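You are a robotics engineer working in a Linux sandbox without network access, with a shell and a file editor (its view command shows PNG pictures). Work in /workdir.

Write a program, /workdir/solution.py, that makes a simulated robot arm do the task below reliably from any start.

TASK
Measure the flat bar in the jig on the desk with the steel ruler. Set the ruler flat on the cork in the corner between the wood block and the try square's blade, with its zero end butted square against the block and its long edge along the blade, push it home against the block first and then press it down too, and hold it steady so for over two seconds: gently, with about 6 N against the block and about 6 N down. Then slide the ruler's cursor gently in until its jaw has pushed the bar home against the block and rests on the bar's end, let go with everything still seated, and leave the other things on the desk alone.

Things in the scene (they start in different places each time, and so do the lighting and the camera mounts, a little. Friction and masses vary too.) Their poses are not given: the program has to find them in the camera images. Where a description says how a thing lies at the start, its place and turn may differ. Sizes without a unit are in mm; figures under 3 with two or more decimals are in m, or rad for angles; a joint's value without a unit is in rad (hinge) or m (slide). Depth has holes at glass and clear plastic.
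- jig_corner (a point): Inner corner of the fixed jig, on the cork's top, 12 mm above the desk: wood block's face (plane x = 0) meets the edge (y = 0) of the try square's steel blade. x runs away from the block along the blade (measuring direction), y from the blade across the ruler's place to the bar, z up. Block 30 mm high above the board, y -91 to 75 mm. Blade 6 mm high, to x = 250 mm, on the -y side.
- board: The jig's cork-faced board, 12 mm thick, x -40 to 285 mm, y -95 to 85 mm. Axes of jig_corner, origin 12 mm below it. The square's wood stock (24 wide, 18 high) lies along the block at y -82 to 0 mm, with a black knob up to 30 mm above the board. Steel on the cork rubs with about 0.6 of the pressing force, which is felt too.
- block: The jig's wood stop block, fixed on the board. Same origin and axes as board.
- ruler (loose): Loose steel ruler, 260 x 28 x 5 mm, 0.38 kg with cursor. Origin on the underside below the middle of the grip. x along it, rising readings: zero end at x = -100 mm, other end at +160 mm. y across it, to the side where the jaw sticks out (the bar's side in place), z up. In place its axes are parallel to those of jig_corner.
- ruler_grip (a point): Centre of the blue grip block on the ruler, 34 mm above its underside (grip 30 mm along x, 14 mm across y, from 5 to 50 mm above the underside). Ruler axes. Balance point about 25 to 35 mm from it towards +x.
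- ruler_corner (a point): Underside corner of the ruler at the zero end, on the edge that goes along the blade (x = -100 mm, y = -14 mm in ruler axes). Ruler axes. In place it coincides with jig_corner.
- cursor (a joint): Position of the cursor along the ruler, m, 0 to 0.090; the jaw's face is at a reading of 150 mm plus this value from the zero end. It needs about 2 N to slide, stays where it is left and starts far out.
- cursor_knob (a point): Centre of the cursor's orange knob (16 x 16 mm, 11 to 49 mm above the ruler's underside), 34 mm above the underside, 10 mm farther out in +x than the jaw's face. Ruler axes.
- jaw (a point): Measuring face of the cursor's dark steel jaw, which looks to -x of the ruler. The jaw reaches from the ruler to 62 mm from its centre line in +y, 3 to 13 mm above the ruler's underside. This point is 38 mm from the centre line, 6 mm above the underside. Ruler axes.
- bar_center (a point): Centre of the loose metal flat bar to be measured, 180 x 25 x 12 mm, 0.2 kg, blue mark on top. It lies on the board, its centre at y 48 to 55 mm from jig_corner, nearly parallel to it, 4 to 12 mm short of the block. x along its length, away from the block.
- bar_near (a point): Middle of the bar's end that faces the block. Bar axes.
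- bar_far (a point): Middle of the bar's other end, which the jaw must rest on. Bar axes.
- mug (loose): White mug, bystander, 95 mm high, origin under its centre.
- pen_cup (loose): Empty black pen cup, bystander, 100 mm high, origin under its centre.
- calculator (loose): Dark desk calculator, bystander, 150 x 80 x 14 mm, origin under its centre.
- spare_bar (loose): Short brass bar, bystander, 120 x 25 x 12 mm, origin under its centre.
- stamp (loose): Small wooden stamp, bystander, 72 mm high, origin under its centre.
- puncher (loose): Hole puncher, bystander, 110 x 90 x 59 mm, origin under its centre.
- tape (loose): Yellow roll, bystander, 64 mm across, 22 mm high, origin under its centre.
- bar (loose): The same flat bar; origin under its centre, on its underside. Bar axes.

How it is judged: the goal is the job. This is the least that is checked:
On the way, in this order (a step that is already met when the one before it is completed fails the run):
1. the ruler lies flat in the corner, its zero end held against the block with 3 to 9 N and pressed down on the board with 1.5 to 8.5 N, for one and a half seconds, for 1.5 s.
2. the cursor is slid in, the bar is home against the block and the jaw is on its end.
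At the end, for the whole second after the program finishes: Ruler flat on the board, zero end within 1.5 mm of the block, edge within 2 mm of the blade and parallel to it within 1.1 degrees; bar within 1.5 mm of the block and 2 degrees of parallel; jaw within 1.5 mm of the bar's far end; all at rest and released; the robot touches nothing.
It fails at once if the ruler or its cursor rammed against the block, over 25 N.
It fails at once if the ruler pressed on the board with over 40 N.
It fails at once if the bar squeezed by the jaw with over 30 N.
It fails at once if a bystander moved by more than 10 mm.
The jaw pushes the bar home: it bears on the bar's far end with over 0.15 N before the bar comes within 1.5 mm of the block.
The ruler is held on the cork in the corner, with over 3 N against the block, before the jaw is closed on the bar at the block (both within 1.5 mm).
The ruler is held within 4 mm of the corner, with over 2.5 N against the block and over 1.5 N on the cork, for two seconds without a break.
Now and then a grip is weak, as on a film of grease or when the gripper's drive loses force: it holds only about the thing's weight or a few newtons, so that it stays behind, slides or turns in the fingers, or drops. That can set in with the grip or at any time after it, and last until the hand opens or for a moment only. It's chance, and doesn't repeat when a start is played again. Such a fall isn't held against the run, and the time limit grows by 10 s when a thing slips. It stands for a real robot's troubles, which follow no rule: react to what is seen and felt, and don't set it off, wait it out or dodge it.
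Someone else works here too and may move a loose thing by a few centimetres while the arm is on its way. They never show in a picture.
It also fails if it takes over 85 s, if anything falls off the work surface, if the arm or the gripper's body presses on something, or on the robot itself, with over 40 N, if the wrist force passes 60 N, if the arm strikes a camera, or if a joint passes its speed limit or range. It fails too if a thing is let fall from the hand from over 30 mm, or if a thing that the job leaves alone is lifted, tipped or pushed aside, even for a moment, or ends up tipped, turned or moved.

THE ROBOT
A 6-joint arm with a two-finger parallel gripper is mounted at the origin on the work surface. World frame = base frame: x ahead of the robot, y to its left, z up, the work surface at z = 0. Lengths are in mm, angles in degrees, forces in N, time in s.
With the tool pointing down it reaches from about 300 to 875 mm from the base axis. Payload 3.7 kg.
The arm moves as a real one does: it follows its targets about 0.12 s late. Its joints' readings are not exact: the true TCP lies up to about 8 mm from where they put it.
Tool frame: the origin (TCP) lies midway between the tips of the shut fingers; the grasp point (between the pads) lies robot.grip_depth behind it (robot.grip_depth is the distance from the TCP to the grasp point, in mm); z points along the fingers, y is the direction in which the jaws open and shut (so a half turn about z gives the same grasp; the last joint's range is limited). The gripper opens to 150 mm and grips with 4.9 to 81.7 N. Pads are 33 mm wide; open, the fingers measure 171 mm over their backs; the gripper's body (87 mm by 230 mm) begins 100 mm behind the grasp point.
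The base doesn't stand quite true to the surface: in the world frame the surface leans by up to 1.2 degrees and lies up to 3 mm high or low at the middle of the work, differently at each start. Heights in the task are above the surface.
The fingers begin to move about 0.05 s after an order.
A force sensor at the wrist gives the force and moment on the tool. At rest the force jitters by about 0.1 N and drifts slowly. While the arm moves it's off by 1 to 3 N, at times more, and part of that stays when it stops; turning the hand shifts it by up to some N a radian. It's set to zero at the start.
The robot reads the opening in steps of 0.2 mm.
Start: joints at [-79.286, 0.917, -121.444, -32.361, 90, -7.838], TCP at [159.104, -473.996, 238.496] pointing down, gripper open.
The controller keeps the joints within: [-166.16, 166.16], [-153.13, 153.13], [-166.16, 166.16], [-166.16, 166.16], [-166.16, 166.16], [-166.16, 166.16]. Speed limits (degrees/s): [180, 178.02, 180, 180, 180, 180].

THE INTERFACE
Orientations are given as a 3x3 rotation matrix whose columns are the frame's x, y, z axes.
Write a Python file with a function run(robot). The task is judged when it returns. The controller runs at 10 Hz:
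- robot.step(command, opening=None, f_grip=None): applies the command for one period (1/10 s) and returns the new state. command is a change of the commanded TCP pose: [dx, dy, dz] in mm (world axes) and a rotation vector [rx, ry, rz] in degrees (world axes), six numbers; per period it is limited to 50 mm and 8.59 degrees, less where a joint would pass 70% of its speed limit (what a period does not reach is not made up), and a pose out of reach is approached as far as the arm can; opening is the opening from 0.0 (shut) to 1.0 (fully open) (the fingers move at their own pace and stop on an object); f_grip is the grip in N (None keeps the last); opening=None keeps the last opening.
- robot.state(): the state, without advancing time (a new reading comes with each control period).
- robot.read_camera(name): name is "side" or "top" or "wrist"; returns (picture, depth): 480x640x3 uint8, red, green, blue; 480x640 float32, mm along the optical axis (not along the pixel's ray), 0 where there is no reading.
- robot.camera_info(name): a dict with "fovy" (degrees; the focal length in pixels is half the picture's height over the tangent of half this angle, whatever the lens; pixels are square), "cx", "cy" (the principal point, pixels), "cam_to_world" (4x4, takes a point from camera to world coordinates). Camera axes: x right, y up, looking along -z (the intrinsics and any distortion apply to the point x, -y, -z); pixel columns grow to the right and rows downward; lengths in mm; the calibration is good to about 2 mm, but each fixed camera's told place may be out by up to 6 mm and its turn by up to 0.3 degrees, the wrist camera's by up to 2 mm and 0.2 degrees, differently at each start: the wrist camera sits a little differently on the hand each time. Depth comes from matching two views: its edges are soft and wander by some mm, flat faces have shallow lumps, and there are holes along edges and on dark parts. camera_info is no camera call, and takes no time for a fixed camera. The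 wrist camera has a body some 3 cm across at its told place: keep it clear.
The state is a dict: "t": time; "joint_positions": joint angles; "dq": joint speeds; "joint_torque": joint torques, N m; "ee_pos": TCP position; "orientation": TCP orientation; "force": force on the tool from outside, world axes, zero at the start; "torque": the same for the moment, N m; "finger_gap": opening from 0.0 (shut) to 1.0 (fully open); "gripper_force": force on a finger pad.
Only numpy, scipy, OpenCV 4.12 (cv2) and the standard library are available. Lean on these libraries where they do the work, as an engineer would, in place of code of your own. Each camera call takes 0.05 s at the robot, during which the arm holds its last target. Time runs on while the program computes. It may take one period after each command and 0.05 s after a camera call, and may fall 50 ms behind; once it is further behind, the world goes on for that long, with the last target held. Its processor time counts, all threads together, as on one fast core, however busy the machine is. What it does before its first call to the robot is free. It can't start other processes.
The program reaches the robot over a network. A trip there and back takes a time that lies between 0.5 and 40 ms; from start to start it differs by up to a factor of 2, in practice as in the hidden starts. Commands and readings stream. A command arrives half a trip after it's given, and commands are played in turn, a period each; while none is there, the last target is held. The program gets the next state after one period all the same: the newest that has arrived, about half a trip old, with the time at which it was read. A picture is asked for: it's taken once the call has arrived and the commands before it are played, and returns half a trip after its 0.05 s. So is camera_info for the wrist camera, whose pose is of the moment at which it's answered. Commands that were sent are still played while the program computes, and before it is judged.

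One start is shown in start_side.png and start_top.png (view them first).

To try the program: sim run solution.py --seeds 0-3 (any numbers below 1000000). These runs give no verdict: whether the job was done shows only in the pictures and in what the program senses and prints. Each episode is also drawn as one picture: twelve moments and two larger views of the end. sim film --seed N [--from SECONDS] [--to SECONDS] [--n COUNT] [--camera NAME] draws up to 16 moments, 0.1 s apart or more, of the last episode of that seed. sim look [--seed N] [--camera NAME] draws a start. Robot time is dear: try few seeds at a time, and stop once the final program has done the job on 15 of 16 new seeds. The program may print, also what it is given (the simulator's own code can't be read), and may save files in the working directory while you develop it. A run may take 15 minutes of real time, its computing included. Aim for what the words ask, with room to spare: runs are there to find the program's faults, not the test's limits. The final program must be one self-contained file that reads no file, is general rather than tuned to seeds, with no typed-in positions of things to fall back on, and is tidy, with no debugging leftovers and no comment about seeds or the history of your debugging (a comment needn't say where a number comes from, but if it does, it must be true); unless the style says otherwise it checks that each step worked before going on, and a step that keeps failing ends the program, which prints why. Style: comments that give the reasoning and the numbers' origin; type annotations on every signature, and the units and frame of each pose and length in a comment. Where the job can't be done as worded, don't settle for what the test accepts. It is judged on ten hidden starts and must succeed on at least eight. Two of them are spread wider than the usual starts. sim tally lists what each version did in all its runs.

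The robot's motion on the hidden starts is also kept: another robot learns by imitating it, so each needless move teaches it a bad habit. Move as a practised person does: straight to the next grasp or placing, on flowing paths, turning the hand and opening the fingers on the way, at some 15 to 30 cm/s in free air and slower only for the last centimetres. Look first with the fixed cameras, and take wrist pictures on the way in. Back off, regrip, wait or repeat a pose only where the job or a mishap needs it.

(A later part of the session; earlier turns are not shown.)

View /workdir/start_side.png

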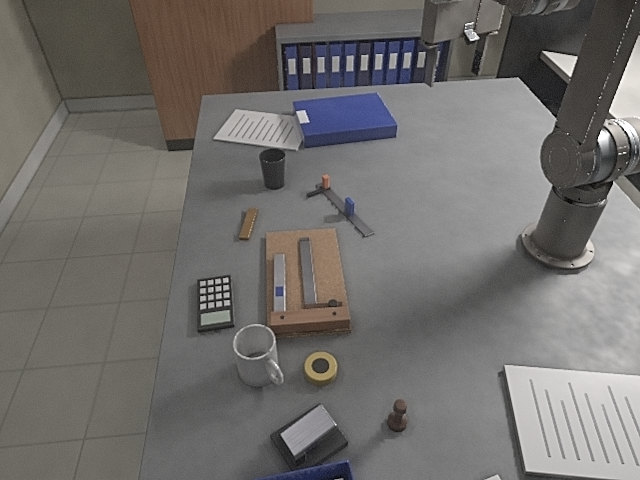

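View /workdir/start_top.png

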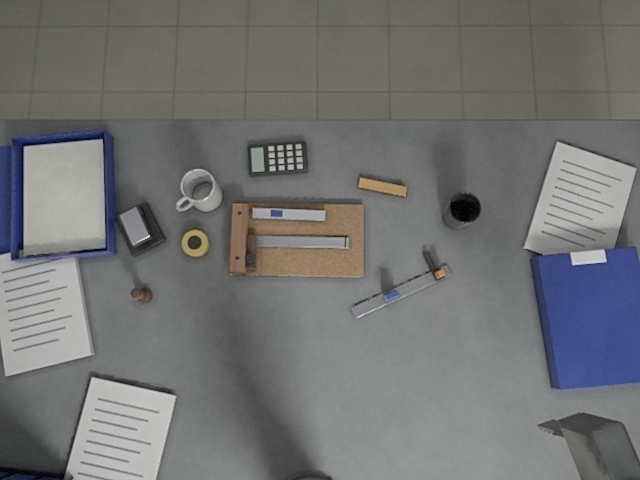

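```bash
cd /workdir; cat > solution.py <<'E'
"""Seat a steel ruler in a jig, hold it there, and close its cursor on a flat bar.

The top camera finds jig and ruler roughly, the wrist camera refines them on the
way in, and the last millimetres are felt with the force sensor.

Units: mm, N, N m, s and rad unless noted. A pose is a 4x4 matrix taking points
from the named frame to the world. "Jig frame" is that of jig_corner; "ruler frame"
has its origin on the underside below the grip. "World" is the frame of the joint
readings: the wrist camera shares their error, so it cancels for what is seen close by.
"""
from __future__ import annotations

from dataclasses import dataclass
from typing import Any, Iterator, Sequence

import cv2
import numpy as np
from scipy.ndimage import gaussian_filter1d
from scipy.spatial.transform import Rotation

Array = np.ndarray

# Sizes from the task description, mm.
BOARD_THICKNESS = 12.0
BOARD_X = (-40.0, 285.0)    # jig frame
BOARD_Y = (-95.0, 85.0)     # jig frame
BLADE_END, BLADE_TOP = 250.0, 6.0       # jig frame, x and z
BAR_LENGTH, BAR_WIDTH, BAR_TOP = 180.0, 25.0, 12.0
BAR_Y = 51.5                # jig frame, middle of the range of the bar's centre
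ZERO_END, FAR_END, HALF_WIDTH, RULER_TOP = -100.0, 160.0, 14.0, 5.0     # ruler frame
GRIP_LENGTH, GRIP_WIDTH, GRIP_TOP = 30.0, 14.0, 50.0                    # ruler frame
KNOB_WIDTH, KNOB_TOP = 16.0, 49.0                                       # ruler frame
KNOB_TO_JAW, JAW_REACH = 10.0, 62.0                                     # ruler frame, x and y
KNOB_RANGE = (60.0, 150.0)  # ruler frame, x of the knob over the cursor's travel
FULL_OPENING = 150.0
PERIOD = 0.1                # s

# Motion.
SPEED, ACCELERATION = 270.0, 600.0      # mm/s and mm/s^2 in free air
TURN_RADIUS = 200.0         # mm of path that count as much as one radian of turn
WIDE_GAP, NARROW_GAP = 60.0, 44.0       # mm between the fingers: coming in, and in the jig
LOOK_HEIGHT = 90.0          # mm, TCP over the ruler's underside: grip and knob both in view
GRASP_AHEAD = 6.0           # mm, ruler x: nearer the balance point, and keeps the knob in view
CARRY_HEIGHT = 24.0         # mm, ruler over the cork: clears bar and stock, and a fall is short
HOVER_GAP = 30.0            # mm, jig x: twice what top camera and joint readings may be out

# Forces.
RULER_GRIP_FORCE = 70.0     # N: the ruler's weight and the pushes try to turn it in the pads
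KNOB_GRIP_FORCE = 15.0      # N: slides the cursor, but is too light to twist the ruler
SENSOR_BEHIND_TCP = 245.0   # mm, tool -z: measured as moment over force in sideways pushes
PUSH = 6.0                  # N against the block
PRESS = 6.5                 # N down: 6 N, and a little for the rubbing on block and blade
LEAN = 1.5                  # N against the blade, and on the cork while sliding
HOLD_TIME = 2.6             # s: over two seconds, with room to spare
# Contacts measure about 6 N/mm sideways and 12 N/mm down, and answer two to three periods
# late, so about a fifth of a force error is taken out per period. mm/N, jig axes.
FORCE_GAIN = np.array([0.035, 0.03, 0.018])
PITCH_GAIN = np.radians(0.04)           # rad per N m and period; the arm gives 0.11 deg per N m

TRIES = 5                   # setbacks in one step before giving up
TOOL_DOWN = np.diag([1.0, -1.0, -1.0, 1.0])     # tool x along a frame's x, tool z against its z


class Setback(Exception):
    """A step did not work, but may be tried again."""


class GiveUp(Exception):
    """The job cannot go on."""


# ---------------------------------------------------------------- geometry

def shift(x: float, y: float, z: float) -> Array:
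    """Pure translation, mm."""
    pose = np.eye(4)
    pose[:3, 3] = x, y, z
    return pose


def make_pose(origin: Array, along: Array, up: Array) -> Array:
    """Pose at origin (world, mm) with z exactly along up and x as near to along as can be."""
    z = up / np.linalg.norm(up)
    y = np.cross(z, along)
    y /= np.linalg.norm(y)
    pose = np.eye(4)
    pose[:3] = np.column_stack([np.cross(y, z), y, z, origin])
    return pose


def to_world(pose: Array, points: Array | Sequence) -> Array:
    """Points (mm) from the pose's frame to the world."""
    return np.asarray(points) @ pose[:3, :3].T + pose[:3, 3]


def to_local(pose: Array, points: Array) -> Array:
    """Points (mm) from the world to the pose's frame."""
    return (points - pose[:3, 3]) @ pose[:3, :3]


def relative(frame: Array, pose: Array) -> Array:
    """A world pose expressed in another world pose's frame."""
    return np.linalg.inv(frame) @ pose


def trimmed_fit(design: Array, values: Array, limits: Sequence[float]) -> Array:
    """Linear least squares, refitted without the residuals beyond each limit in turn."""
    solution = np.linalg.lstsq(design, values, rcond=None)[0]
    for limit in limits:
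        keep = np.abs(design @ solution - values) < limit
        if keep.sum() > design.shape[1]:
            solution = np.linalg.lstsq(design[keep], values[keep], rcond=None)[0]
    return solution


def plan_path(poses: Sequence[Array], blends: Sequence[float] = (), speed: float = SPEED,
              landing: float = SPEED) -> list[Array]:
    """One world pose per period, from rest at the first pose to rest at the last.

    Each inner pose is a corner, rounded from `blends` mm before it to as far after it.
    The last 15 mm are run at no more than `landing` mm/s.
    """
    first = Rotation.from_matrix(poses[0][:3, :3])
    nodes = [np.r_[p[:3, 3], TURN_RADIUS * (Rotation.from_matrix(p[:3, :3]) * first.inv()).as_rotvec()]
             for p in poses]
    u = np.linspace(0.0, 1.0, 40)[:, None]
    pieces = [nodes[0]]
    for before, corner, after, blend in zip(nodes, nodes[1:], nodes[2:], blends):
        share = 1.0 if len(nodes) == 3 else 0.5     # two corners split the leg between them
        a, b = ((n - corner) * min(share, blend / (np.linalg.norm(n - corner) + 1e-9))
                for n in (before, after))
        pieces.append(corner + (1 - u) ** 2 * a + u ** 2 * b)
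    line = np.vstack(pieces + [nodes[-1]])
    arc = np.r_[0.0, np.cumsum(np.linalg.norm(np.diff(line, axis=0), axis=1) + 1e-6)]

    s, ds = np.linspace(0.0, arc[-1], 150, retstep=True)
    dense = np.column_stack([np.interp(s, arc, column) for column in line.T])
    bend = np.linalg.norm(np.gradient(np.gradient(dense, ds, axis=0), ds, axis=0), axis=1)
    squared = np.minimum(np.where(s > s[-1] - 15.0, min(speed, landing), speed) ** 2,
                         ACCELERATION / (bend + 1e-9))
    squared[[0, -1]] = 0.0
    # Every speed limit must be reachable from every other place: v^2 <= v0^2 + 2 a distance.
    v = np.sqrt((squared + 2 * ACCELERATION * np.abs(s[:, None] - s)).min(axis=1))
    times = np.r_[0.0, np.cumsum(2 * ds / (v[1:] + v[:-1]))]
    ticks = np.linspace(0.0, times[-1], int(np.ceil(times[-1] / PERIOD)) + 1)[1:]
    path = []
    for node in np.column_stack([np.interp(ticks, times, column) for column in dense.T]):
        pose = shift(*node[:3])
        pose[:3, :3] = (Rotation.from_rotvec(node[3:] / TURN_RADIUS) * first).as_matrix()
        path.append(pose)
    return path


# -------------------------------------------------------------- perception

@dataclass
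class Ruler:
    """The ruler as last seen."""
    pose: Array     # ruler frame to world, mm
    knob: float     # mm, ruler x of the knob's centre


class View:
    """One picture, with a world point (mm) and two colour ratios for each pixel."""

    def __init__(self, picture: Array, depth: Array, info: dict, camera: Array) -> None:
        self.camera = camera    # camera frame to world, mm
        self.focal = depth.shape[0] / 2 / np.tan(np.radians(info["fovy"]) / 2)      # pixels
        self.centre = info["cx"], info["cy"]
        self.depth = depth
        rays = np.full(depth.shape + (3,), -1.0, np.float32)
        rays[..., 0] = (np.arange(depth.shape[1]) - info["cx"]) / self.focal
        rays[..., 1] = (info["cy"] - np.arange(depth.shape[0]))[:, None] / self.focal
        self.points = cv2.transform(rays * depth[..., None], camera[:3])
        # Ratios ignore shadows; the 30 quiets dark pixels. Most of a picture is grey, so the
        # median is the light's tint. Warmth: cork 0.16, knob 0.25, grip -0.2, steel 0.
        # Redness: cork 0.07, knob 0.14.
        red, green, blue = cv2.split(cv2.blur(picture.astype(np.float32), (3, 3)))
        total = red + green + blue + 30.0
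        self.warmth, self.redness = (
            ratio - np.median(ratio[::8, ::8]) for ratio in ((red - blue) / total, (red - green) / total))

    def heights(self, frame: Array) -> Array:
        """z (mm) of each pixel in a frame; NaN where there is no depth."""
        z = cv2.transform(self.points, np.linalg.inv(frame)[2:3])
        z[self.depth <= 0] = np.nan
        return z

    def sample(self, image: Array, points: Array) -> Array:
        """Values of a per-pixel image at a grid of world points (mm); NaN outside the picture."""
        x, y, z = np.moveaxis(to_local(self.camera, points), -1, 0)
        columns = (self.centre[0] - self.focal * x / z).astype(np.float32)
        rows = (self.centre[1] + self.focal * y / z).astype(np.float32)
        return cv2.remap(image, columns, rows, cv2.INTER_LINEAR, borderValue=np.nan)

    def flatten(self, points: Array, frame: Array, z: float) -> Array:
        """World points slid along their rays to height z of a frame, in that frame (mm).

        This takes the depth's soft edges out of a face whose height is known.
        """
        eye = to_local(frame, self.camera[:3, 3])
        rays = to_local(frame, points) - eye
        return eye + rays * (z - eye[2]) / rays[:, 2:]

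    def blobs(self, mask: Array, least: float, most: float) -> list[tuple[Array, Array]]:
        """Pixel rows and columns of the mask's patches with an area from least to most mm^2."""
        _, labels, stats, _ = cv2.connectedComponentsWithStats(mask.astype(np.uint8))
        found = []
        for label in 1 + np.flatnonzero(stats[1:, cv2.CC_STAT_AREA] >= 10):
            left, top, width, height, count = stats[label]
            rows, columns = np.nonzero(labels[top:top + height, left:left + width] == label)
            pixels = rows + top, columns + left
            if least < count * (np.median(self.depth[pixels]) / self.focal) ** 2 < most:
                found.append(pixels)
        return found

    def cork_edge(self, frame: Array, start: Sequence[float], end: Sequence[float],
                  to_cork: Sequence[float], reach: float) -> Array:
        """Points where cork begins, within `reach` of the line from start to end.

        All in the given frame, mm. `to_cork` is the unit vector across the line to the cork's side.
        """
        pitch, side = 0.5, 7    # mm between samples; samples from an edge to clear of its blur
        offsets = np.arange(-reach - pitch * side, reach + pitch * (side + 1), pitch)
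        line = np.linspace(start, end, 30)
        grid = to_world(frame, line[:, None] + offsets[:, None] * to_cork)
        warmth = self.sample(self.warmth, grid)
        above = self.sample(self.heights(frame), grid) - start[2]
        slope = np.nan_to_num(gaussian_filter1d(warmth, 2.0, axis=1, order=1))
        found = []
        for row, peak in enumerate(side + slope[:, side:-side].argmax(axis=1)):
            window = slice(peak - side, peak + side + 1)
            profile = warmth[row, window]
            # Something higher at the edge means it is the outline of a finger or the held ruler.
            if profile[-1] - profile[0] > 0.06 and not (above[row, window] > 5.0).any():
                cork = np.clip((profile - profile[0]) / (profile[-1] - profile[0]), 0.0, 1.0).sum()
                found.append(line[row] + (offsets[peak] + pitch * (side + 0.5 - cork)) * np.array(to_cork))
        return np.reshape(found, (-1, 3))


def find_desk(view: View, guess: Array) -> Array:
    """Pose (world, mm) whose xy plane is the desk, from a guess good to 25 mm in height."""
    points = to_local(guess, view.points[::6, ::6].reshape(-1, 3))
    grey = np.abs(view.warmth[::6, ::6].ravel()) < 0.05
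    points = points[grey & (np.abs(points[:, 2]) < 25.0)]
    if len(points) < 200:
        raise Setback("the desk is not in view")
    points = points[np.abs(points[:, 2] - np.median(points[:, 2])) < 12.0]
    lumps = np.median(view.depth[::6, ::6]) / 200.0     # mm: depth errors grow with distance
    a, b, c = trimmed_fit(np.c_[points[:, :2], np.ones(len(points))], points[:, 2],
                          (lumps + 5.0, lumps + 2.0, lumps + 0.5))
    return guess @ make_pose(np.array([0.0, 0.0, c]), np.array([1.0, 0.0, 0.0]), np.array([-a, -b, 1.0]))


def lay_on(desk: Array, pose: Array, height: float) -> Array:
    """The world pose made level with the desk, `height` mm above it."""
    x, y, _ = to_local(desk, pose[:3, 3])
    return make_pose(to_world(desk, [x, y, height]), pose[:3, 0], desk[:3, 2])


def find_jig(view: View, desk: Array) -> Array:
    """Rough jig pose (world, mm): the brown rectangle of the board's size, block at its high end."""
    heights = view.heights(desk)
    # Redness keeps out the yellow roll, which may lie against the board.
    brown = (view.warmth > 0.07) & (view.redness > 0.035) & (np.abs(heights - 25.0) < 40.0)
    size = np.array([np.ptp(BOARD_X), np.ptp(BOARD_Y)])
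    for pixels in view.blobs(brown, 0.45 * size.prod(), 1.3 * size.prod()):
        flat = view.flatten(view.points[pixels], desk, BOARD_THICKNESS)[:, :2]
        centre, sides, degrees = cv2.minAreaRect(flat.astype(np.float32))
        block = flat[heights[pixels] > 30.0]
        if np.abs(np.sort(sides)[::-1] - size).max() > 35.0 or len(block) == 0:
            continue
        angle = np.radians(degrees + (90.0 if sides[0] < sides[1] else 0.0))
        along = np.array([np.cos(angle), np.sin(angle), 0.0])
        along *= np.sign((centre - block.mean(axis=0)) @ along[:2])
        middle = make_pose(np.r_[centre, BOARD_THICKNESS], along, np.array([0.0, 0.0, 1.0]))
        return desk @ middle @ shift(-np.mean(BOARD_X), -np.mean(BOARD_Y), 0.0)
    raise Setback("the jig is not in the top picture")


def refine_jig(view: View, desk: Array, jig: Array) -> Array:
    """Jig pose (world, mm) from close by: y and turn from the board's sides, x from the blade's end."""
    jig = lay_on(desk, jig, BOARD_THICKNESS)
    sides = [view.cork_edge(jig, (70.0, y, 0.0), (265.0, y, 0.0), (0.0, -np.sign(y), 0.0), 22.0)
             for y in BOARD_Y]
    if min(map(len, sides)) < 6:
        raise Setback("the board's sides are not in the wrist picture")
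    x, y, _ = np.vstack(sides).T
    # The third unknown takes up a board that looks a little too wide or too narrow.
    offset, slope, _ = trimmed_fit(np.c_[np.ones(len(x)), x, np.sign(y)],
                                   y - np.where(y < 0, *BOARD_Y), (8.0, 3.0, 1.5, 0.7))
    jig = jig @ make_pose(np.array([0.0, offset, 0.0]), np.array([1.0, slope, 0.0]), np.array([0.0, 0.0, 1.0]))
    end = view.cork_edge(jig, (BLADE_END, -22.0, BLADE_TOP), (BLADE_END, -5.0, BLADE_TOP), (1.0, 0.0, 0.0), 24.0)
    if len(end) < 4:
        raise Setback("the blade's end is not in the wrist picture")
    return jig @ shift(np.median(end[:, 0]) - BLADE_END, 0.0, 0.0)


def find_bar(view: View, jig: Array) -> tuple[float, float]:
    """The bar's centre line in the jig frame: y at the block (mm) and its slope along x."""
    y = BAR_Y + BAR_WIDTH / 2
    side = view.cork_edge(jig, (70.0, y, BAR_TOP), (172.0, y, BAR_TOP), (0.0, 1.0, 0.0), 18.0)
    if len(side) < 6:
        raise Setback("the bar is not seen in its place")
    offset, slope = trimmed_fit(np.c_[np.ones(len(side)), side[:, 0]], side[:, 1], (3.0, 1.0))
    return offset - BAR_WIDTH / 2, slope


def top_face(points: Array, up: Array) -> Array:
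    """Those of a block's world points (mm) that lie within 4 mm of its top."""
    heights = points @ up
    return points[np.abs(heights - np.percentile(heights, 80, method="nearest")) < 4.0]


def find_ruler(view: View, desk: Array, heading: Array | None = None) -> Ruler:
    """The upright ruler, from the tops of its blue grip and orange knob.

    `heading` is its rough x axis in the world, if known.
    """
    heights = view.heights(desk)
    raised = (heights > 20.0) & (heights < 200.0)       # above the cork
    up = desk[:3, 2]
    grips = [view.points[pixels] for pixels in view.blobs(raised & (view.warmth < -0.07), 120.0, 2000.0)]
    pairs = []
    for pixels in view.blobs(raised & (view.warmth > 0.07) & (view.redness > 0.05), 60.0, 1500.0):
        redness = np.percentile(view.redness[pixels], 85)
        knob = view.points[pixels][view.redness[pixels] > 0.7 * redness]
        for grip in grips:
            grip_top = top_face(grip, up).mean(axis=0)
            span = top_face(knob, up).mean(axis=0) - grip_top
            length = np.linalg.norm(span)
            if (KNOB_RANGE[0] - 10.0 < length < KNOB_RANGE[1] + 15.0 and abs(span @ up) < 0.5 * length
                    and (heading is None or span @ heading > 0.5 * length)):
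                # The knob is redder than wood, and the grip stands higher than the bar's blue mark.
                pairs.append((redness + to_local(desk, grip_top)[2] / 500.0, grip, knob))
    if not pairs:
        raise Setback("the ruler is not seen standing upright")
    _, grip, knob = max(pairs, key=lambda pair: pair[0])

    for _ in range(2):      # the second round picks the tops along the ruler's own z
        grip_top, knob_top = top_face(grip, up), top_face(knob, up)
        centre = np.median(grip_top, axis=0)
        along = np.median(knob_top, axis=0) + (GRIP_TOP - KNOB_TOP) * up - centre
        pose = make_pose(centre, along, np.cross(along, np.cross(desk[:3, 2], along))) @ shift(0.0, 0.0, -GRIP_TOP)
        up = pose[:3, 2]
    # The tops' -x edges are the ones that the wrist camera always sees.
    centres = []
    for points, z, length in ((grip, GRIP_TOP, GRIP_LENGTH), (knob_top, KNOB_TOP, KNOB_WIDTH)):
        x, y, _ = view.flatten(points, pose, z).T
        edge = np.percentile(x, 2)
        centres.append(to_world(pose, [edge + length / 2, y[x < edge + length].mean(), 0.0]))
    span = centres[1] - centres[0]
    return Ruler(make_pose(centres[0], span, up), float(np.linalg.norm(span)))


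def under_ruler(pose: Array, points: Array, margin: float) -> Array:
    """Which world points lie within `margin` mm of the outline of ruler and jaw at this pose."""
    x, y, _ = to_local(pose, points).T
    reach = np.where(x > KNOB_RANGE[0] - margin, JAW_REACH, HALF_WIDTH)
    return (x > ZERO_END - margin) & (x < FAR_END + margin) & (y > -HALF_WIDTH - margin) & (y < reach + margin)


def over_board(jig: Array, points: Array, margin: float) -> Array:
    """Which world points lie within `margin` mm of the board's outline."""
    x, y, _ = to_local(jig, points).T
    return ((x > BOARD_X[0] - margin) & (x < BOARD_X[1] + margin)
            & (y > BOARD_Y[0] - margin) & (y < BOARD_Y[1] + margin))


def find_obstacles(view: View, desk: Array, jig: Array, ruler: Ruler) -> Array:
    """World points (mm) of the other things on the desk that reach up to the carried ruler."""
    heights = view.heights(desk)[::2, ::2]
    points = view.points[::2, ::2][(heights > 28.0) & (heights < 120.0)]    # the tallest is 100 mm
    return points[~under_ruler(ruler.pose, points, 12.0) & ~over_board(jig, points, 12.0)]


# --------------------------------------------------------------------- arm

class Arm:
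    """The robot, with a record of its commanded TCP pose."""

    def __init__(self, robot: Any) -> None:
        self.robot = robot
        self.lenses = {name: robot.camera_info(name) for name in ("top", "wrist")}
        self.state = robot.state()
        self.target = self.pose     # commanded tool frame to world, mm
        self.mount = relative(self.pose, self.lenses["wrist"]["cam_to_world"])      # camera to tool, mm

    @property
    def pose(self) -> Array:
        """Measured tool frame to world, mm."""
        pose = shift(*self.state["ee_pos"])
        pose[:3, :3] = self.state["orientation"]
        return pose

    @property
    def gap(self) -> float:
        """Distance between the pads, mm."""
        return self.state["finger_gap"] * FULL_OPENING

    @property
    def wrench(self) -> Array:
        """Force (N) and moment (N m) at the sensor, world axes."""
        return np.r_[self.state["force"], self.state["torque"]]

    def step(self, pose: Array, gap: float | None = None, grip: float | None = None) -> None:
        """Command a world TCP pose for one period, and a finger gap (mm) and grip (N) if given."""
        turn = Rotation.from_matrix(pose[:3, :3] @ self.target[:3, :3].T).as_rotvec(degrees=True)
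        self.state = self.robot.step(np.r_[pose[:3, 3] - self.target[:3, 3], turn],
                                     opening=None if gap is None else gap / FULL_OPENING, f_grip=grip)
        self.target = pose

    def nudge(self, frame: Array, offset: Array | Sequence[float]) -> None:
        """Move the target for one period by an offset (mm) along a frame's axes."""
        self.step(shift(*frame[:3, :3] @ offset) @ self.target)

    def move(self, poses: Sequence[Array], blends: Sequence[float] = (), gap: float | None = None,
             speed: float = SPEED, landing: float = SPEED) -> None:
        """Run through world TCP poses without a stop; see plan_path."""
        for _ in self.follow(plan_path([self.target, *poses], blends, speed, landing), gap):
            pass

    def follow(self, path: Sequence[Array], gap: float | None = None) -> Iterator[None]:
        """Play a path, yielding after each period; back off if the hand meets something."""
        before = self.state["force"]
        trail = [self.pose] * 2
        for pose in path:
            self.step(pose, gap)
            if np.linalg.norm(self.state["force"] - before) > 15.0:     # N: over weight plus sensor error
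                self.step(trail[-2])
                self.settle()
                raise Setback("the hand met something on its way")
            trail.append(self.pose)
            yield

    def settle(self) -> None:
        """Let the lagging arm arrive, then take the reading as the target so that no offset builds up."""
        for _ in range(8):
            before = self.state["ee_pos"]
            self.step(self.target)
            if np.linalg.norm(self.state["ee_pos"] - before) < 1.2:
                break
        self.target = self.pose

    def close(self, pose: Array, width: float, force: float) -> None:
        """Grip, at a world TCP pose, something `width` mm wide with `force` N."""
        for _ in range(15):
            before = self.gap
            self.step(pose, 0.0, force)
            if abs(self.gap - before) < 0.5 and (self.state["gripper_force"] > 0.5 or self.gap < width + 2.0):
                break
        if abs(self.gap - width) > 2.0:
            raise Setback(f"the fingers closed to {self.gap:.1f} mm instead of {width:.0f} mm")

    def release(self) -> None:
        """Open the fingers until they are clear of grip and knob."""
        for _ in range(15):
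            if self.gap > NARROW_GAP - 12.0:
                return
            self.step(self.target, NARROW_GAP, RULER_GRIP_FORCE if self.gap > KNOB_WIDTH + 2.0 else None)
        raise GiveUp("the fingers do not open")

    def look(self, name: str) -> View:
        """Take a picture with the top or the wrist camera."""
        info = self.lenses[name]
        camera = self.pose @ self.mount if name == "wrist" else np.asarray(info["cam_to_world"])
        return View(*self.robot.read_camera(name), info, camera)


# --------------------------------------------------------------------- job

class Job:
    """The steps of the task, and what is known of the scene (world poses, mm)."""

    def __init__(self, arm: Arm) -> None:
        self.arm = arm
        view = arm.look("top")
        self.desk = find_desk(view, np.eye(4))
        self.jig = find_jig(view, self.desk)
        self.ruler = find_ruler(view, self.desk)
        self.ruler.pose = lay_on(self.desk, self.ruler.pose, 0.0)
        self.obstacles = find_obstacles(view, self.desk, self.jig, self.ruler)
        # TCP over the ruler's underside, mm: puts the grasp point at the 34 mm of grip and knob.
        self.grasp_height = 34.0 - arm.robot.grip_depth
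        self.grasp = shift(GRASP_AHEAD, 0.0, self.grasp_height) @ TOOL_DOWN     # tool in the ruler frame, as planned
        self.held = self.grasp      # tool in the ruler frame, as seen
        self.sight_error = 0.0      # mm, ruler y: where the TCP seems to be when it is truly centred

    # ---- seeing

    def look(self) -> View:
        """Take a wrist picture with the arm at rest, and update desk and ruler."""
        view = self.arm.look("wrist")
        self.desk = find_desk(view, self.desk)
        self.jig = lay_on(self.desk, self.jig, BOARD_THICKNESS)
        self.ruler = find_ruler(view, self.desk, self.ruler.pose[:3, 0])
        return view

    def resting_pose(self) -> Array:
        """World pose of the lying ruler; if it is about level, the wide desk gives its tilt best."""
        on_desk = relative(self.desk, self.ruler.pose)
        level = abs(on_desk[2, 0]) < np.radians(1.5)
        return lay_on(self.desk, self.ruler.pose, on_desk[2, 3]) if level else self.ruler.pose

    def edge_ends(self) -> Array:
        """Both ends of the ruler's lower edge on the blade's side, zero end first; jig frame, mm."""
        ends = [[ZERO_END, -HALF_WIDTH, 0.0], [FAR_END, -HALF_WIDTH, 0.0]]
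        return to_local(self.jig, to_world(self.resting_pose(), ends))

    def has_slipped(self, ruler: Ruler) -> bool:
        """Whether the ruler just seen has moved in the hand by more than the camera's scatter."""
        change = relative(ruler.pose, self.arm.pose) @ np.linalg.inv(self.held)
        return abs(change[2, 0]) > np.radians(1.5) or np.hypot(change[0, 3], change[2, 3]) > 3.5

    # ---- picking up

    def hover_over_ruler(self, height: float) -> None:
        """Bring the open hand `height` mm over the ruler's underside, rising first if it is low."""
        level = lay_on(self.desk, self.ruler.pose, to_local(self.desk, self.ruler.pose[:3, 3])[2])
        goal = level @ shift(GRASP_AHEAD, 0.0, height) @ TOOL_DOWN
        rise = goal[2, 3] - self.arm.target[2, 3]
        if rise > 10.0:
            self.arm.move([shift(0.0, 0.0, rise) @ self.arm.target, goal], [30.0], WIDE_GAP)
        else:
            # Curving in from above keeps the fingers over the 100 mm of the tallest bystander.
            self.arm.move([shift(0.0, 0.0, -rise / 2) @ goal, goal], [100.0], WIDE_GAP)
        self.arm.settle()

    def sight_ruler(self) -> None:
        """Find the ruler from above, widening the view if it is not where it was."""
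        self.hover_over_ruler(LOOK_HEIGHT)
        try:
            self.look()
        except Setback:
            # From higher up and further back the fingers hide none of it.
            self.arm.move([self.arm.target @ shift(-60.0, 0.0, -90.0)])
            self.arm.settle()
            self.look()
        # Off to one side, part of the grip may have been behind a finger.
        if np.linalg.norm(relative(self.ruler.pose, self.arm.pose)[:2, 3] - (GRASP_AHEAD, 0.0)) > 20.0:
            self.hover_over_ruler(LOOK_HEIGHT - 20.0)
            self.look()

    def straddles_ruler(self) -> bool:
        """Whether the open fingers are already down on both sides of the ruler, as after a slip."""
        if to_local(self.desk, self.arm.pose[:3, 3])[2] > LOOK_HEIGHT - 15.0:
            return False
        self.arm.settle()
        try:
            self.look()
        except Setback:
            return False
        tool = relative(self.ruler.pose, self.arm.pose)
        return abs(tool[1, 3]) < 8.0 and abs(tool[1, 0]) < np.radians(10.0)

    def pick_ruler(self) -> None:
        """Grip the ruler by its grip block, wherever it lies."""
        self.arm.release()
        if not self.straddles_ruler():
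            self.sight_ruler()
        resting = self.resting_pose()
        goal = resting @ shift(0.0, self.sight_error, 0.0) @ self.grasp
        self.arm.move([goal], gap=NARROW_GAP, landing=80.0)
        self.arm.close(goal, GRIP_WIDTH, RULER_GRIP_FORCE)
        if self.grip_is_weak():
            raise Setback("the gripper does not reach its force")
        self.held = relative(resting, self.arm.pose)

    def grip_is_weak(self) -> bool:
        """Whether the pads press on the ruler with less than half the force ordered."""
        return self.arm.state["gripper_force"] < RULER_GRIP_FORCE / 2

    # ---- carrying

    def plan_carry(self) -> list[Array]:
        """World TCP poses: up, across, and in along the blade, so that a sagging ruler misses the bar."""
        start = self.arm.target @ np.linalg.inv(self.held)
        x, _, z = to_local(self.jig, start[:3, 3])
        hover_x, lane_y = HOVER_GAP - ZERO_END, HALF_WIDTH + 2.0
        lead_in = float(np.clip((x - hover_x) * 0.4, 0.0, 110.0))
        height = max(CARRY_HEIGHT, z + 15.0)    # mm, ruler over the cork
        for _ in range(2):
            corners = [shift(*self.jig[:3, 2] * (height - z)) @ start,
                       self.jig @ shift(hover_x + lead_in, lane_y, height),
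                       self.jig @ shift(hover_x, lane_y, CARRY_HEIGHT)]
            path = plan_path([start, *corners], [16.0, 90.0])
            swept = np.any([under_ruler(pose, self.obstacles, 10.0) for pose in path], axis=0)
            if not swept.any():
                break
            height = max(height, to_local(self.jig, self.obstacles[swept])[:, 2].max() + 15.0)
        return [pose @ self.held for pose in path]

    def carry_ruler(self) -> None:
        """Carry the ruler to over its place, checking as it leaves the desk that it comes along."""
        start = self.arm.target
        checked = False
        for _ in self.arm.follow(self.plan_carry()):
            carried = self.arm.pose @ np.linalg.inv(self.held)
            if self.arm.gap < GRIP_WIDTH - 4.0:
                self.ruler.pose = lay_on(self.desk, carried, BOARD_THICKNESS)
                raise Setback("the ruler slid out of the fingers")
            if not checked and self.arm.pose[2, 3] - start[2, 3] > 6.0:
                checked = True
                if self.has_slipped(find_ruler(self.arm.look("wrist"), self.desk, carried[:3, 0])):
                    raise Setback("the ruler slipped as it was lifted")
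            # Once over the board, the ruler's own place is the best one to put it down in.
            if self.grip_is_weak() and not over_board(self.jig, to_world(carried, [ZERO_END, 0.0, 0.0]), 40.0):
                raise Setback("the grip went weak")

    def put_down(self) -> None:
        """After a setback, lower whatever is still in the hand until it lies, and let go."""
        arm = self.arm
        if abs(arm.gap - GRIP_WIDTH) < 4.0:
            arm.settle()
            free = arm.state["force"][2]
            floor = BOARD_THICKNESS if over_board(self.jig, arm.pose[:3, 3], 0.0) else 0.0
            # A tilted ruler lands on one end; a light grip then lets it swing flat.
            for grip, limit in ((RULER_GRIP_FORCE, 4.0), (8.0, 9.0)):
                arm.step(arm.target, grip=grip)
                while arm.state["force"][2] - free < limit:
                    left = to_local(self.desk, arm.target[:3, 3])[2] - self.grasp_height - floor
                    if left < 1.5:
                        break
                    arm.nudge(self.desk, [0.0, 0.0, -min(2.5, left - 1.0)])
            self.ruler.pose = lay_on(self.desk, arm.pose @ np.linalg.inv(self.held), floor)
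        arm.release()

    # ---- seating

    def lower_into_corner(self) -> None:
        """Sight the jig past the held ruler, and bring the ruler within a few mm of all three faces."""
        self.arm.settle()
        view = self.look()
        self.jig = refine_jig(view, self.desk, self.jig)
        bar_y, bar_slope = find_bar(view, self.jig)
        room = bar_y + min(0.0, bar_slope * BAR_LENGTH) - BAR_WIDTH / 2 - 2 * HALF_WIDTH
        if room < 1.5:
            raise Setback("the bar lies in the ruler's place")
        lane_y = HALF_WIDTH + min(2.5, room / 2)

        # Ruler and jig are in one picture, so the camera's error drops out. Only the
        # tilt is kept from the pick-up, when the ruler lay on the wide desk.
        slipped = self.has_slipped(self.ruler)
        up = (self.arm.pose @ np.linalg.inv(self.held))[:3, 2]
        self.held = relative(make_pose(self.ruler.pose[:3, 3], self.ruler.pose[:3, 0], up), self.arm.pose)
        x, _, z = to_local(self.jig, self.ruler.pose[:3, 3])
        if slipped:
            self.arm.move([self.jig @ shift(x, lane_y, z) @ self.held], speed=40.0)
            raise Setback("the ruler slipped on the way")
        self.sight_error = self.held[1, 3]
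        near_x, near_z = 3.5 - ZERO_END, 3.5
        # Line up first: below the bar's top there are only a few mm to either side.
        self.arm.move([self.jig @ shift((x + near_x) / 2, lane_y, max(0.75 * z, near_z)) @ self.held,
                       self.jig @ shift(near_x, lane_y, near_z) @ self.held], [6.0], landing=40.0)

    def contact(self, zero: Array) -> tuple[Array, float]:
        """Force on the held ruler (N, jig axes) and its moment about y at the ruler's origin (N m)."""
        force, moment = (self.arm.wrench - zero).reshape(2, 3) @ self.jig[:3, :3]
        sensor = to_world(self.held, [0.0, 0.0, -SENSOR_BEHIND_TCP]) / 1000.0   # m, ruler frame
        return force, float((moment + np.cross(sensor, force))[1])

    def comply(self, offset: Array, moment: float) -> None:
        """Move the held ruler by an offset (mm, jig axes), and pitch it with the moment so that it lies flat."""
        turn = np.eye(4)
        turn[:3, :3] = Rotation.from_rotvec([0.0, PITCH_GAIN * moment, 0.0]).as_matrix()
        pitched = self.arm.target @ relative(self.held, turn @ self.held)
        self.arm.step(shift(*self.jig[:3, :3] @ np.clip(offset, -0.5, 0.5)) @ pitched)
        corner = to_local(self.jig, to_world(self.arm.pose @ np.linalg.inv(self.held), [ZERO_END, -HALF_WIDTH, 0.0]))
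        if corner.min() < -3.5:     # mm: the hand is further into the corner than the ruler can be
            raise Setback("the ruler slides in the fingers")

    def touch_down(self) -> Array:
        """Sink until the cork bears on the ruler; return the sensor's reading with the ruler in the air."""
        readings = []
        for _ in range(6):      # the zero shifts with each fast move, so it is taken in this slow one
            self.arm.nudge(self.jig, [0.0, 0.0, -0.3])
            readings.append(self.arm.wrench)
        zero = np.median(readings[1:], axis=0)
        for _ in range(40):
            if self.contact(zero)[0][2] > 1.0:
                return zero
            self.comply(np.array([0.0, 0.0, -0.2]), 0.0)
        raise Setback("the ruler does not reach the cork")

    def push_home(self, zero: Array) -> None:
        """Slide the ruler lightly over the cork to the blade and the block, and build up the push."""
        touched = np.array([False, False, True])
        for _ in range(80):
            force, moment = self.contact(zero)
            rub = 0.6 * max(force[2], 0.0)
            touched[:2] |= force[:2] > rub + 1.0
            # Between none and all of the rubbing is still in the reading: allow for half.
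            error = force - (PUSH + rub / 2, LEAN + rub / 2, LEAN)
            if touched.all() and abs(error[0]) < 1.0 and force[0] > rub + PUSH / 2:
                return
            self.comply(np.where(touched, FORCE_GAIN * error, [-0.35, -0.25, 0.0]), moment)
        raise Setback("the ruler does not come home against the block")

    def press_and_hold(self, zero: Array) -> None:
        """Press down as well, and keep both forces within 1.5 N for HOLD_TIME without a break."""
        steady = 0
        for _ in range(100):
            force, moment = self.contact(zero)
            error = force - (PUSH, LEAN, PRESS)
            steady = steady + 1 if np.abs(error[[0, 2]]).max() < 1.5 else 0
            if steady * PERIOD > HOLD_TIME:
                return
            self.comply(FORCE_GAIN * error, moment)
        raise Setback("the forces on the ruler do not become steady")

    def seating_fault(self) -> str | None:
        """What is wrong with the seat of the ruler as last seen, if anything."""
        near, far = self.edge_ends()
        if abs(near[0]) > 2.0 or max(near[1], far[1]) > 1.8 or max(near[2], far[2]) > 3.0:
            return (f"the ruler lies {near[0]:.1f} mm from the block, up to {max(near[1], far[1]):.1f} mm "
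                    f"from the blade and up to {max(near[2], far[2]):.1f} mm over the cork")
        return None

    def seat_ruler(self) -> None:
        """Fetch the ruler, hold it in the corner, let go, and see that it is seated."""
        try:
            self.pick_ruler()
            ends = self.edge_ends()
            if not (ends[0, 0] < 50.0 and np.abs(ends[:, 1] - 3.0).max() < 6.0 and np.abs(ends[:, 2]).max() < 3.0):
                self.carry_ruler()      # unless it already lies between blade and bar
            self.lower_into_corner()
            zero = self.touch_down()
            self.push_home(zero)
            self.press_and_hold(zero)
        except Setback:
            self.put_down()
            raise
        self.arm.release()
        self.arm.settle()
        self.survey()
        if fault := self.seating_fault():
            raise Setback(fault)

    def survey(self) -> View:
        """Update ruler and jig from one wrist picture."""
        view = self.look()
        self.jig = refine_jig(view, self.desk, self.jig)
        return view

    # ---- measuring

    def slide_cursor(self) -> None:
        """Take the knob and slide it in until the bar is felt to stop against the block."""
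        arm = self.arm
        goal = self.resting_pose() @ shift(self.ruler.knob, self.sight_error, self.grasp_height) @ TOOL_DOWN
        # The open fingers pass on both sides of grip and knob, above bar and jaw.
        arm.move([goal], gap=NARROW_GAP - 10.0, landing=80.0)
        arm.step(goal, 0.0, KNOB_GRIP_FORCE)
        zero = arm.wrench       # the pads have not reached the knob yet
        arm.close(goal, KNOB_WIDTH, KNOB_GRIP_FORCE)
        home = to_local(self.jig, goal[:3, 3])[0] - (self.reading() - BAR_LENGTH)   # mm, jig x of the TCP
        pace = 0.0              # mm per period
        for _ in range(150):
            force = (arm.wrench - zero)[:3] @ self.jig[:3, :3]
            left = to_local(self.jig, arm.target[:3, 3])[0] - home
            # Cursor and bar slide with about 2 N and 1.2 N: twice their sum means the block.
            if force[0] > 6.5 and left < 2.0:
                return
            if force[0] > 12.0:
                raise Setback(f"the cursor sticks {left:.1f} mm early")
            if left < -5.0:
                break
            # The jaw meets the bar in the last 12 mm, the bar meets the block at the very end.
            pace = min(pace + 1.5, float(np.clip(0.2 * (left - 0.5), 0.25, 5.0)))
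            _, sideways, down = np.clip(FORCE_GAIN * (force - 1.0), -0.15, 0.15)    # 1 N into the corner
            arm.nudge(self.jig, [-pace, sideways, down])
        raise Setback("the knob slides in the fingers")

    def reading(self) -> float:
        """Where the jaw was last seen on the ruler's scale, mm from the zero end."""
        return self.ruler.knob - KNOB_TO_JAW - ZERO_END

    def measure_bar(self) -> None:
        """Close the cursor on the bar, withdraw, and see that everything is seated."""
        if self.seating_fault():
            self.seat_ruler()
        try:
            self.slide_cursor()
        finally:
            self.arm.release()
            # From here the camera sees the grip between the fingers, and the jaw ahead of them.
            self.arm.move([self.jig @ shift(160.0, HALF_WIDTH, LOOK_HEIGHT) @ TOOL_DOWN])
            self.arm.settle()
            view = self.survey()
        if fault := self.seating_fault():
            raise Setback(fault)
        if abs(self.reading() - BAR_LENGTH) > 2.0:
            raise Setback(f"the jaw stands at {self.reading():.1f} mm, not on the end of a bar that is home")
        slope = find_bar(view, self.jig)[1]
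        if abs(slope) > np.radians(2.0):
            raise Setback(f"the bar lies {np.degrees(slope):.1f} degrees askew")


def persist(name: str, action: Any) -> Any:
    """Run a step until it works, at most TRIES times, and return its result."""
    for _ in range(TRIES):
        try:
            return action()
        except Setback as setback:
            print(f"{name}: {setback}")
    raise GiveUp(f"{name} failed {TRIES} times")


def run(robot: Any) -> None:
    """Do the job, or print why it was given up."""
    cv2.setNumThreads(1)    # the time of all threads counts
    arm = Arm(robot)
    try:
        job = persist("finding jig and ruler", lambda: Job(arm))
        persist("seating the ruler", job.seat_ruler)
        persist("measuring the bar", job.measure_bar)
        print(f"Done: the jaw is seen at {job.reading():.1f} mm.")
    except GiveUp as reason:
        print(f"Stopped: {reason}.")
E
cat > hooks.py <<'E'

# ---- development hooks
import pickle, sys, time, builtins
_run=run
def run(robot):
    np.set_printoptions(precision=2,suppress=True,linewidth=170)
    L=[];P=[];J=[None];key=int(abs(robot.camera_info('top')['cam_to_world'][0][3])*1000);print('key',key)
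    names=('press_and_hold','push_home','touch_down','put_down','lower_into_corner','carry_ruler','pick_ruler','slide_cursor','measure_bar','seat_ruler')
    def phase():
        f=sys._getframe()
        while f:
            if f.f_code.co_name in names: return f.f_code.co_name,f.f_locals.get('zero')
            f=f.f_back
        return '',None
    cnt={};inj=globals().get('INJECT')
    class W:
        grip_depth=robot.grip_depth
        def state(s): return robot.state()
        def camera_info(s,n): return robot.camera_info(n)
        def read_camera(s,n): return robot.read_camera(n)
        def step(s,c,opening=None,f_grip=None):
            ph,z=phase();cnt[ph]=cnt.get(ph,0)+1
            if inj: opening,f_grip=inj(key,ph,cnt[ph],opening,f_grip)
            st=robot.step(c,opening=opening,f_grip=f_grip);L.append((ph,z,st,np.array(c),J[0].jig.copy(),J[0].held.copy()));return st
    vi=View.__init__
    def v(s,*a): P.append((phase()[0],robot.state()['t'],a,J[0] and (J[0].desk,J[0].jig)));vi(s,*a)
    View.__init__=v
    ji=Job.__init__
    def j(s,a): ji(s,a);J[0]=s
    Job.__init__=j
    jl=Job.look
    def l(s):
        o=s.ruler.pose;r=jl(s)
        if phase()[0]=='pick_ruler': print(' look t%.1f'%s.arm.state['t'],relative(o,s.ruler.pose)[:3,3],'yaw %.1f knob %.1f z %.1f pitch %.2f'%(57.3*relative(o,s.ruler.pose)[1,0],s.ruler.knob,relative(s.desk,s.ruler.pose)[2,3],57.3*relative(s.desk,s.ruler.pose)[2,0]))
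        return r
    Job.look=l
    hs=Job.has_slipped
    def h(s,r):
        c=relative(r.pose,s.arm.pose)@np.linalg.inv(s.held);print(' inhand t%.1f'%s.arm.state['t'],c[:3,3],'yaw,pitch',57.3*c[1:3,0]);return hs(s,r)
    Job.has_slipped=h
    sv=Job.survey
    def u(s):
        r=sv(s);print(' survey t%.1f'%s.arm.state['t'],s.edge_ends().ravel(),'read %.1f'%s.reading(),'bar',np.array(find_bar(r,s.jig))*[1,57.3]);return r
    Job.survey=u
    try:
        _run(W())
        for ph in ('push_home','press_and_hold','slide_cursor'):
            R=[x for x in L if x[0]==ph and x[1] is not None]
            if not R: continue
            F=np.array([(x[2]['force']-x[1][:3])@x[4][:3,:3] for x in R]);x=R[-1];T=shift(*x[2]['ee_pos']);T[:3,:3]=x[2]['orientation'];T=relative(x[4],T@np.linalg.inv(x[5]))
            print(' ',ph,len(R),'max',F.max(0),*(('last',F[-26:].min(0),F[-26:].max(0),'corner',to_world(T,[-100,-14,0]),'pitch %.2f'%(57.3*T[2,0])) if ph[1]=='r' else ('min',F.min(0))))
            if ph[1]=='r':
                A=[y for y in L if y[0]=='seat_ruler']
                if A: print('   free',(A[-1][2]['force']-x[1][:3])@x[4][:3,:3])
        if globals().get('AUDIT'):
            s=J[0];s.arm.move([s.jig@shift(-60,20,115)@TOOL_DOWN],gap=150);s.arm.settle();s.arm.look('wrist')
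            s.arm.move([s.jig@shift(102,20,65)@TOOL_DOWN]);s.arm.settle();s.arm.look('wrist')
    finally:
        pickle.dump((L,P),open('d/r%d.pkl'%key,'wb'))
E
cat > lg.py <<'E'
import pickle,sys,numpy as np
np.set_printoptions(precision=2,suppress=True,linewidth=170)
L,P=pickle.load(open('d/r%s.pkl'%sys.argv[1],'rb'))
for ph,z,s,c,J,H in L:
    if float(sys.argv[2])<=s['t']<=float(sys.argv[3]):
        z=np.zeros(6) if z is None else z;R=J[:3,:3];f=(s['force']-z[:3])@R;m=(s['torque']-z[3:])@R+np.cross([.006,0,.2675],f)
        print(ph[:7],'%.1f'%s['t'],(s['ee_pos']-J[:3,3])@R,'c',c[:3]@R,'F',f.round(1),'M',m,'%.1f %.0f'%(s['finger_gap']*150,s['gripper_force']))
E
(cat solution.py; echo AUDIT=1; cat hooks.py) > dev.py; sim run dev.py --seeds 0-2
```

```text
seed 0: ran (54.75 s)
  peaks (forces smoothed over 0.04 s; joint_speed as a share of its limit): {'wrist_N': 9.03, 'joint_speed': 0.28}
  printed:
    key 385525
     look t2.9 [1.68 0.98 8.42] yaw 0.0 knob 138.8 z -0.3 pitch -0.03
     inhand t4.6 [-0.78  0.01 -0.34] yaw,pitch [-0.61  0.28]
     inhand t6.3 [-0.76 -0.04 -0.24] yaw,pitch [-0.57  0.22]
     survey t14.6 [  2.82   1.34  -0.26 262.82  -0.01  -0.26] read 227.8 bar [52.76  0.87]
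    seating the ruler: the ruler lies 2.8 mm from the block, up to 1.3 mm from the blade and up to -0.3 mm over the cork
     look t14.8 [-0.34  0.08 -0.03] yaw -0.1 knob 138.3 z 11.7 pitch -0.04
     inhand t15.6 [-0.31  0.4  -0.38] yaw,pitch [-0.53  0.21]
     survey t23.6 [  2.58   1.62  -0.26 262.58  -0.2   -0.26] read 228.1 bar [52.85  0.84]
    seating the ruler: the ruler lies 2.6 mm from the block, up to 1.6 mm from the blade and up to -0.3 mm over the cork
     look t23.8 [-1.02 -0.01 -0.03] yaw 0.0 knob 139.2 z 11.7 pitch -0.05
     inhand t24.5 [-0.64 -0.4  -0.43] yaw,pitch [-0.27  0.22]
     survey t32.6 [  2.14   0.57  -0.23 262.14  -0.12  -0.23] read 228.4 bar [52.83  0.85]
    seating the ruler: the ruler lies 2.1 mm from the block, up to 0.6 mm from the blade and up to -0.2 mm over the cork
     look t32.8 [ 0.04  0.1  -0.01] yaw 0.0 knob 138.4 z 11.8 pitch -0.02
     inhand t33.6 [-0.53 -0.35 -0.25] yaw,pitch [-0.33  0.13]
     survey t41.6 [  2.08   0.84  -0.3  262.08  -0.05  -0.3 ] read 228.7 bar [52.7   0.88]
    seating the ruler: the ruler lies 2.1 mm from the block, up to 0.8 mm from the blade and up to -0.3 mm over the cork
     look t41.7 [0.06 0.09 0.08] yaw -0.0 knob 138.6 z 11.8 pitch -0.02
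     inhand t42.5 [-0.18  0.23 -0.35] yaw,pitch [-0.37  0.19]
     survey t50.5 [  2.19   1.35  -0.32 262.19  -0.18  -0.32] read 228.6 bar [52.79  0.86]
    seating the ruler: the ruler lies 2.2 mm from the block, up to 1.3 mm from the blade and up to -0.3 mm over the cork
    Stopped: seating the ruler failed 5 times.
      push_home 74 max [8.08 4.43 9.37] min [-0.19 -1.36  2.33]
      press_and_hold 201 max [9.23 4.87 6.51] last [5.69 0.77 5.12] [6.89 1.54 6.5 ] corner [ 2.14 -0.04  0.18] pitch -0.07
       free [-0.15  0.25  3.79]
seed 1: ran (45.41 s, 0.06 s of it while the program computed)
  peaks (forces smoothed over 0.04 s; joint_speed as a share of its limit): {'wrist_N': 9.94, 'joint_speed': 0.23}
  printed:
    key 387523
     look t2.3 [17.44  9.32 10.8 ] yaw 0.6 knob 122.9 z -0.7 pitch -0.03
     inhand t4.1 [-1.75 -1.81 -6.24] yaw,pitch [-0.21  3.05]
    seating the ruler: the ruler slipped as it was lifted
     look t6.7 [ 0.49  2.99 -0.75] yaw -0.1 knob 122.1 z -0.5 pitch -0.04
     inhand t7.9 [-0.76 -1.55 -1.93] yaw,pitch [-0.33  1.05]
     inhand t10.4 [-0.19 -1.84 -1.53] yaw,pitch [-0.16  0.84]
     survey t18.4 [  2.72   2.03  -0.66 262.71  -0.34  -0.66] read 212.3 bar [51.01 -0.38]
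    seating the ruler: the ruler lies 2.7 mm from the block, up to 2.0 mm from the blade and up to -0.7 mm over the cork
     look t18.6 [-0.46  0.11  0.04] yaw 0.1 knob 122.7 z 11.4 pitch -0.02
     inhand t19.5 [-0.78  0.7  -1.13] yaw,pitch [-0.51  0.57]
     survey t30.7 [  3.05   2.65  -0.64 263.04   0.13  -0.64] read 212.4 bar [50.99 -0.36]
    seating the ruler: the ruler lies 3.0 mm from the block, up to 2.7 mm from the blade and up to -0.6 mm over the cork
     look t30.9 [-0.54  0.02  0.01] yaw 0.0 knob 122.8 z 11.4 pitch 0.02
     inhand t31.8 [-1.37  0.19 -7.11] yaw,pitch [-0.19  3.39]
    seating the ruler: the ruler slipped on the way
     look t32.8 [-1.82  0.39 -0.58] yaw -0.2 knob 122.3 z 11.4 pitch 0.01
     inhand t33.5 [-0.33  0.85 -0.72] yaw,pitch [-0.38  0.37]
     survey t40.9 [  2.67   1.66  -0.51 262.67   0.21  -0.51] read 211.8 bar [50.93 -0.34]
    seating the ruler: the ruler lies 2.7 mm from the block, up to 1.7 mm from the blade and up to -0.5 mm over the cork
    Stopped: seating the ruler failed 5 times.
      push_home 48 max [9.54 3.95 7.99] min [-0.31 -1.32  2.07]
      press_and_hold 147 max [8.56 4.64 7.51] last [ 5.08 -1.13  5.73] [6.26 1.41 7.02] corner [2.81 0.18 0.05] pitch 0.03
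       free [-0.06  0.06  4.01]
seed 2: ran (58.14 s)
  peaks (forces smoothed over 0.04 s; joint_speed as a share of its limit): {'wrist_N': 10.77, 'joint_speed': 0.27}; upsets: ['ruler was moved 19 mm at 1.8 s']
  printed:
    key 373535
     look t2.6 [ 6.52 17.65 -0.54] yaw -1.0 knob 126.6 z -0.7 pitch 0.12
     inhand t4.3 [-0.33 -0.78 -0.36] yaw,pitch [-0.09  0.21]
     inhand t6.3 [-0.9  -0.31 -0.41] yaw,pitch [-0.41  0.23]
     survey t15.3 [  2.36   1.53  -0.53 262.35  -0.03  -0.53] read 216.1 bar [55.47 -1.57]
    seating the ruler: the ruler lies 2.4 mm from the block, up to 1.5 mm from the blade and up to -0.5 mm over the cork
     look t15.4 [-0.03  0.03 -0.03] yaw -0.1 knob 126.1 z 11.5 pitch 0.01
     inhand t16.2 [-0.19 -0.11 -0.33] yaw,pitch [-0.24  0.08]
     survey t25.0 [  2.59   0.95  -0.54 262.58  -0.07  -0.54] read 215.9 bar [55.41 -1.54]
    seating the ruler: the ruler lies 2.6 mm from the block, up to 1.0 mm from the blade and up to -0.5 mm over the cork
     look t25.2 [-0.02  0.06 -0.05] yaw -0.1 knob 125.9 z 11.5 pitch 0.02
     inhand t26.0 [-0.38 -0.02 -0.32] yaw,pitch [-0.27  0.08]
     survey t34.7 [  2.89   1.42  -0.52 262.89  -0.01  -0.52] read 215.6 bar [55.48 -1.57]
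    seating the ruler: the ruler lies 2.9 mm from the block, up to 1.4 mm from the blade and up to -0.5 mm over the cork
     look t34.9 [-0.   -0.01  0.03] yaw -0.0 knob 125.6 z 11.5 pitch -0.00
     inhand t35.6 [ 0.08 -0.01 -0.29] yaw,pitch [-0.18  0.13]
     survey t44.3 [  2.13   0.93  -0.47 262.13  -0.04  -0.47] read 216.2 bar [55.48 -1.57]
    seating the ruler: the ruler lies 2.1 mm from the block, up to 0.9 mm from the blade and up to -0.5 mm over the cork
     look t44.5 [ 0.03 -0.09 -0.06] yaw 0.0 knob 125.8 z 11.5 pitch 0.03
     inhand t45.3 [-0.57 -0.28 -0.43] yaw,pitch [-0.08  0.17]
     survey t53.9 [  2.73   1.4   -0.51 262.73  -0.11  -0.51] read 215.6 bar [55.5  -1.58]
    seating the ruler: the ruler lies 2.7 mm from the block, up to 1.4 mm from the blade and up to -0.5 mm over the cork
    Stopped: seating the ruler failed 5 times.
      push_home 79 max [7.22 5.   8.88] min [-1.72 -1.26  2.24]
      press_and_hold 217 max [9.31 5.38 7.27] last [5.95 0.73 5.12] [7.11 1.56 6.33] corner [ 2.54  0.48 -0.12] pitch -0.07
       free [-1.82  0.22  3.59]
seed 0 drawn, picture: /workdir/pics/film_16_0.png
seed 1 drawn, picture: /workdir/pics/film_16_1.png
seed 2 drawn, picture: /workdir/pics/film_16_2.png
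3 run
```

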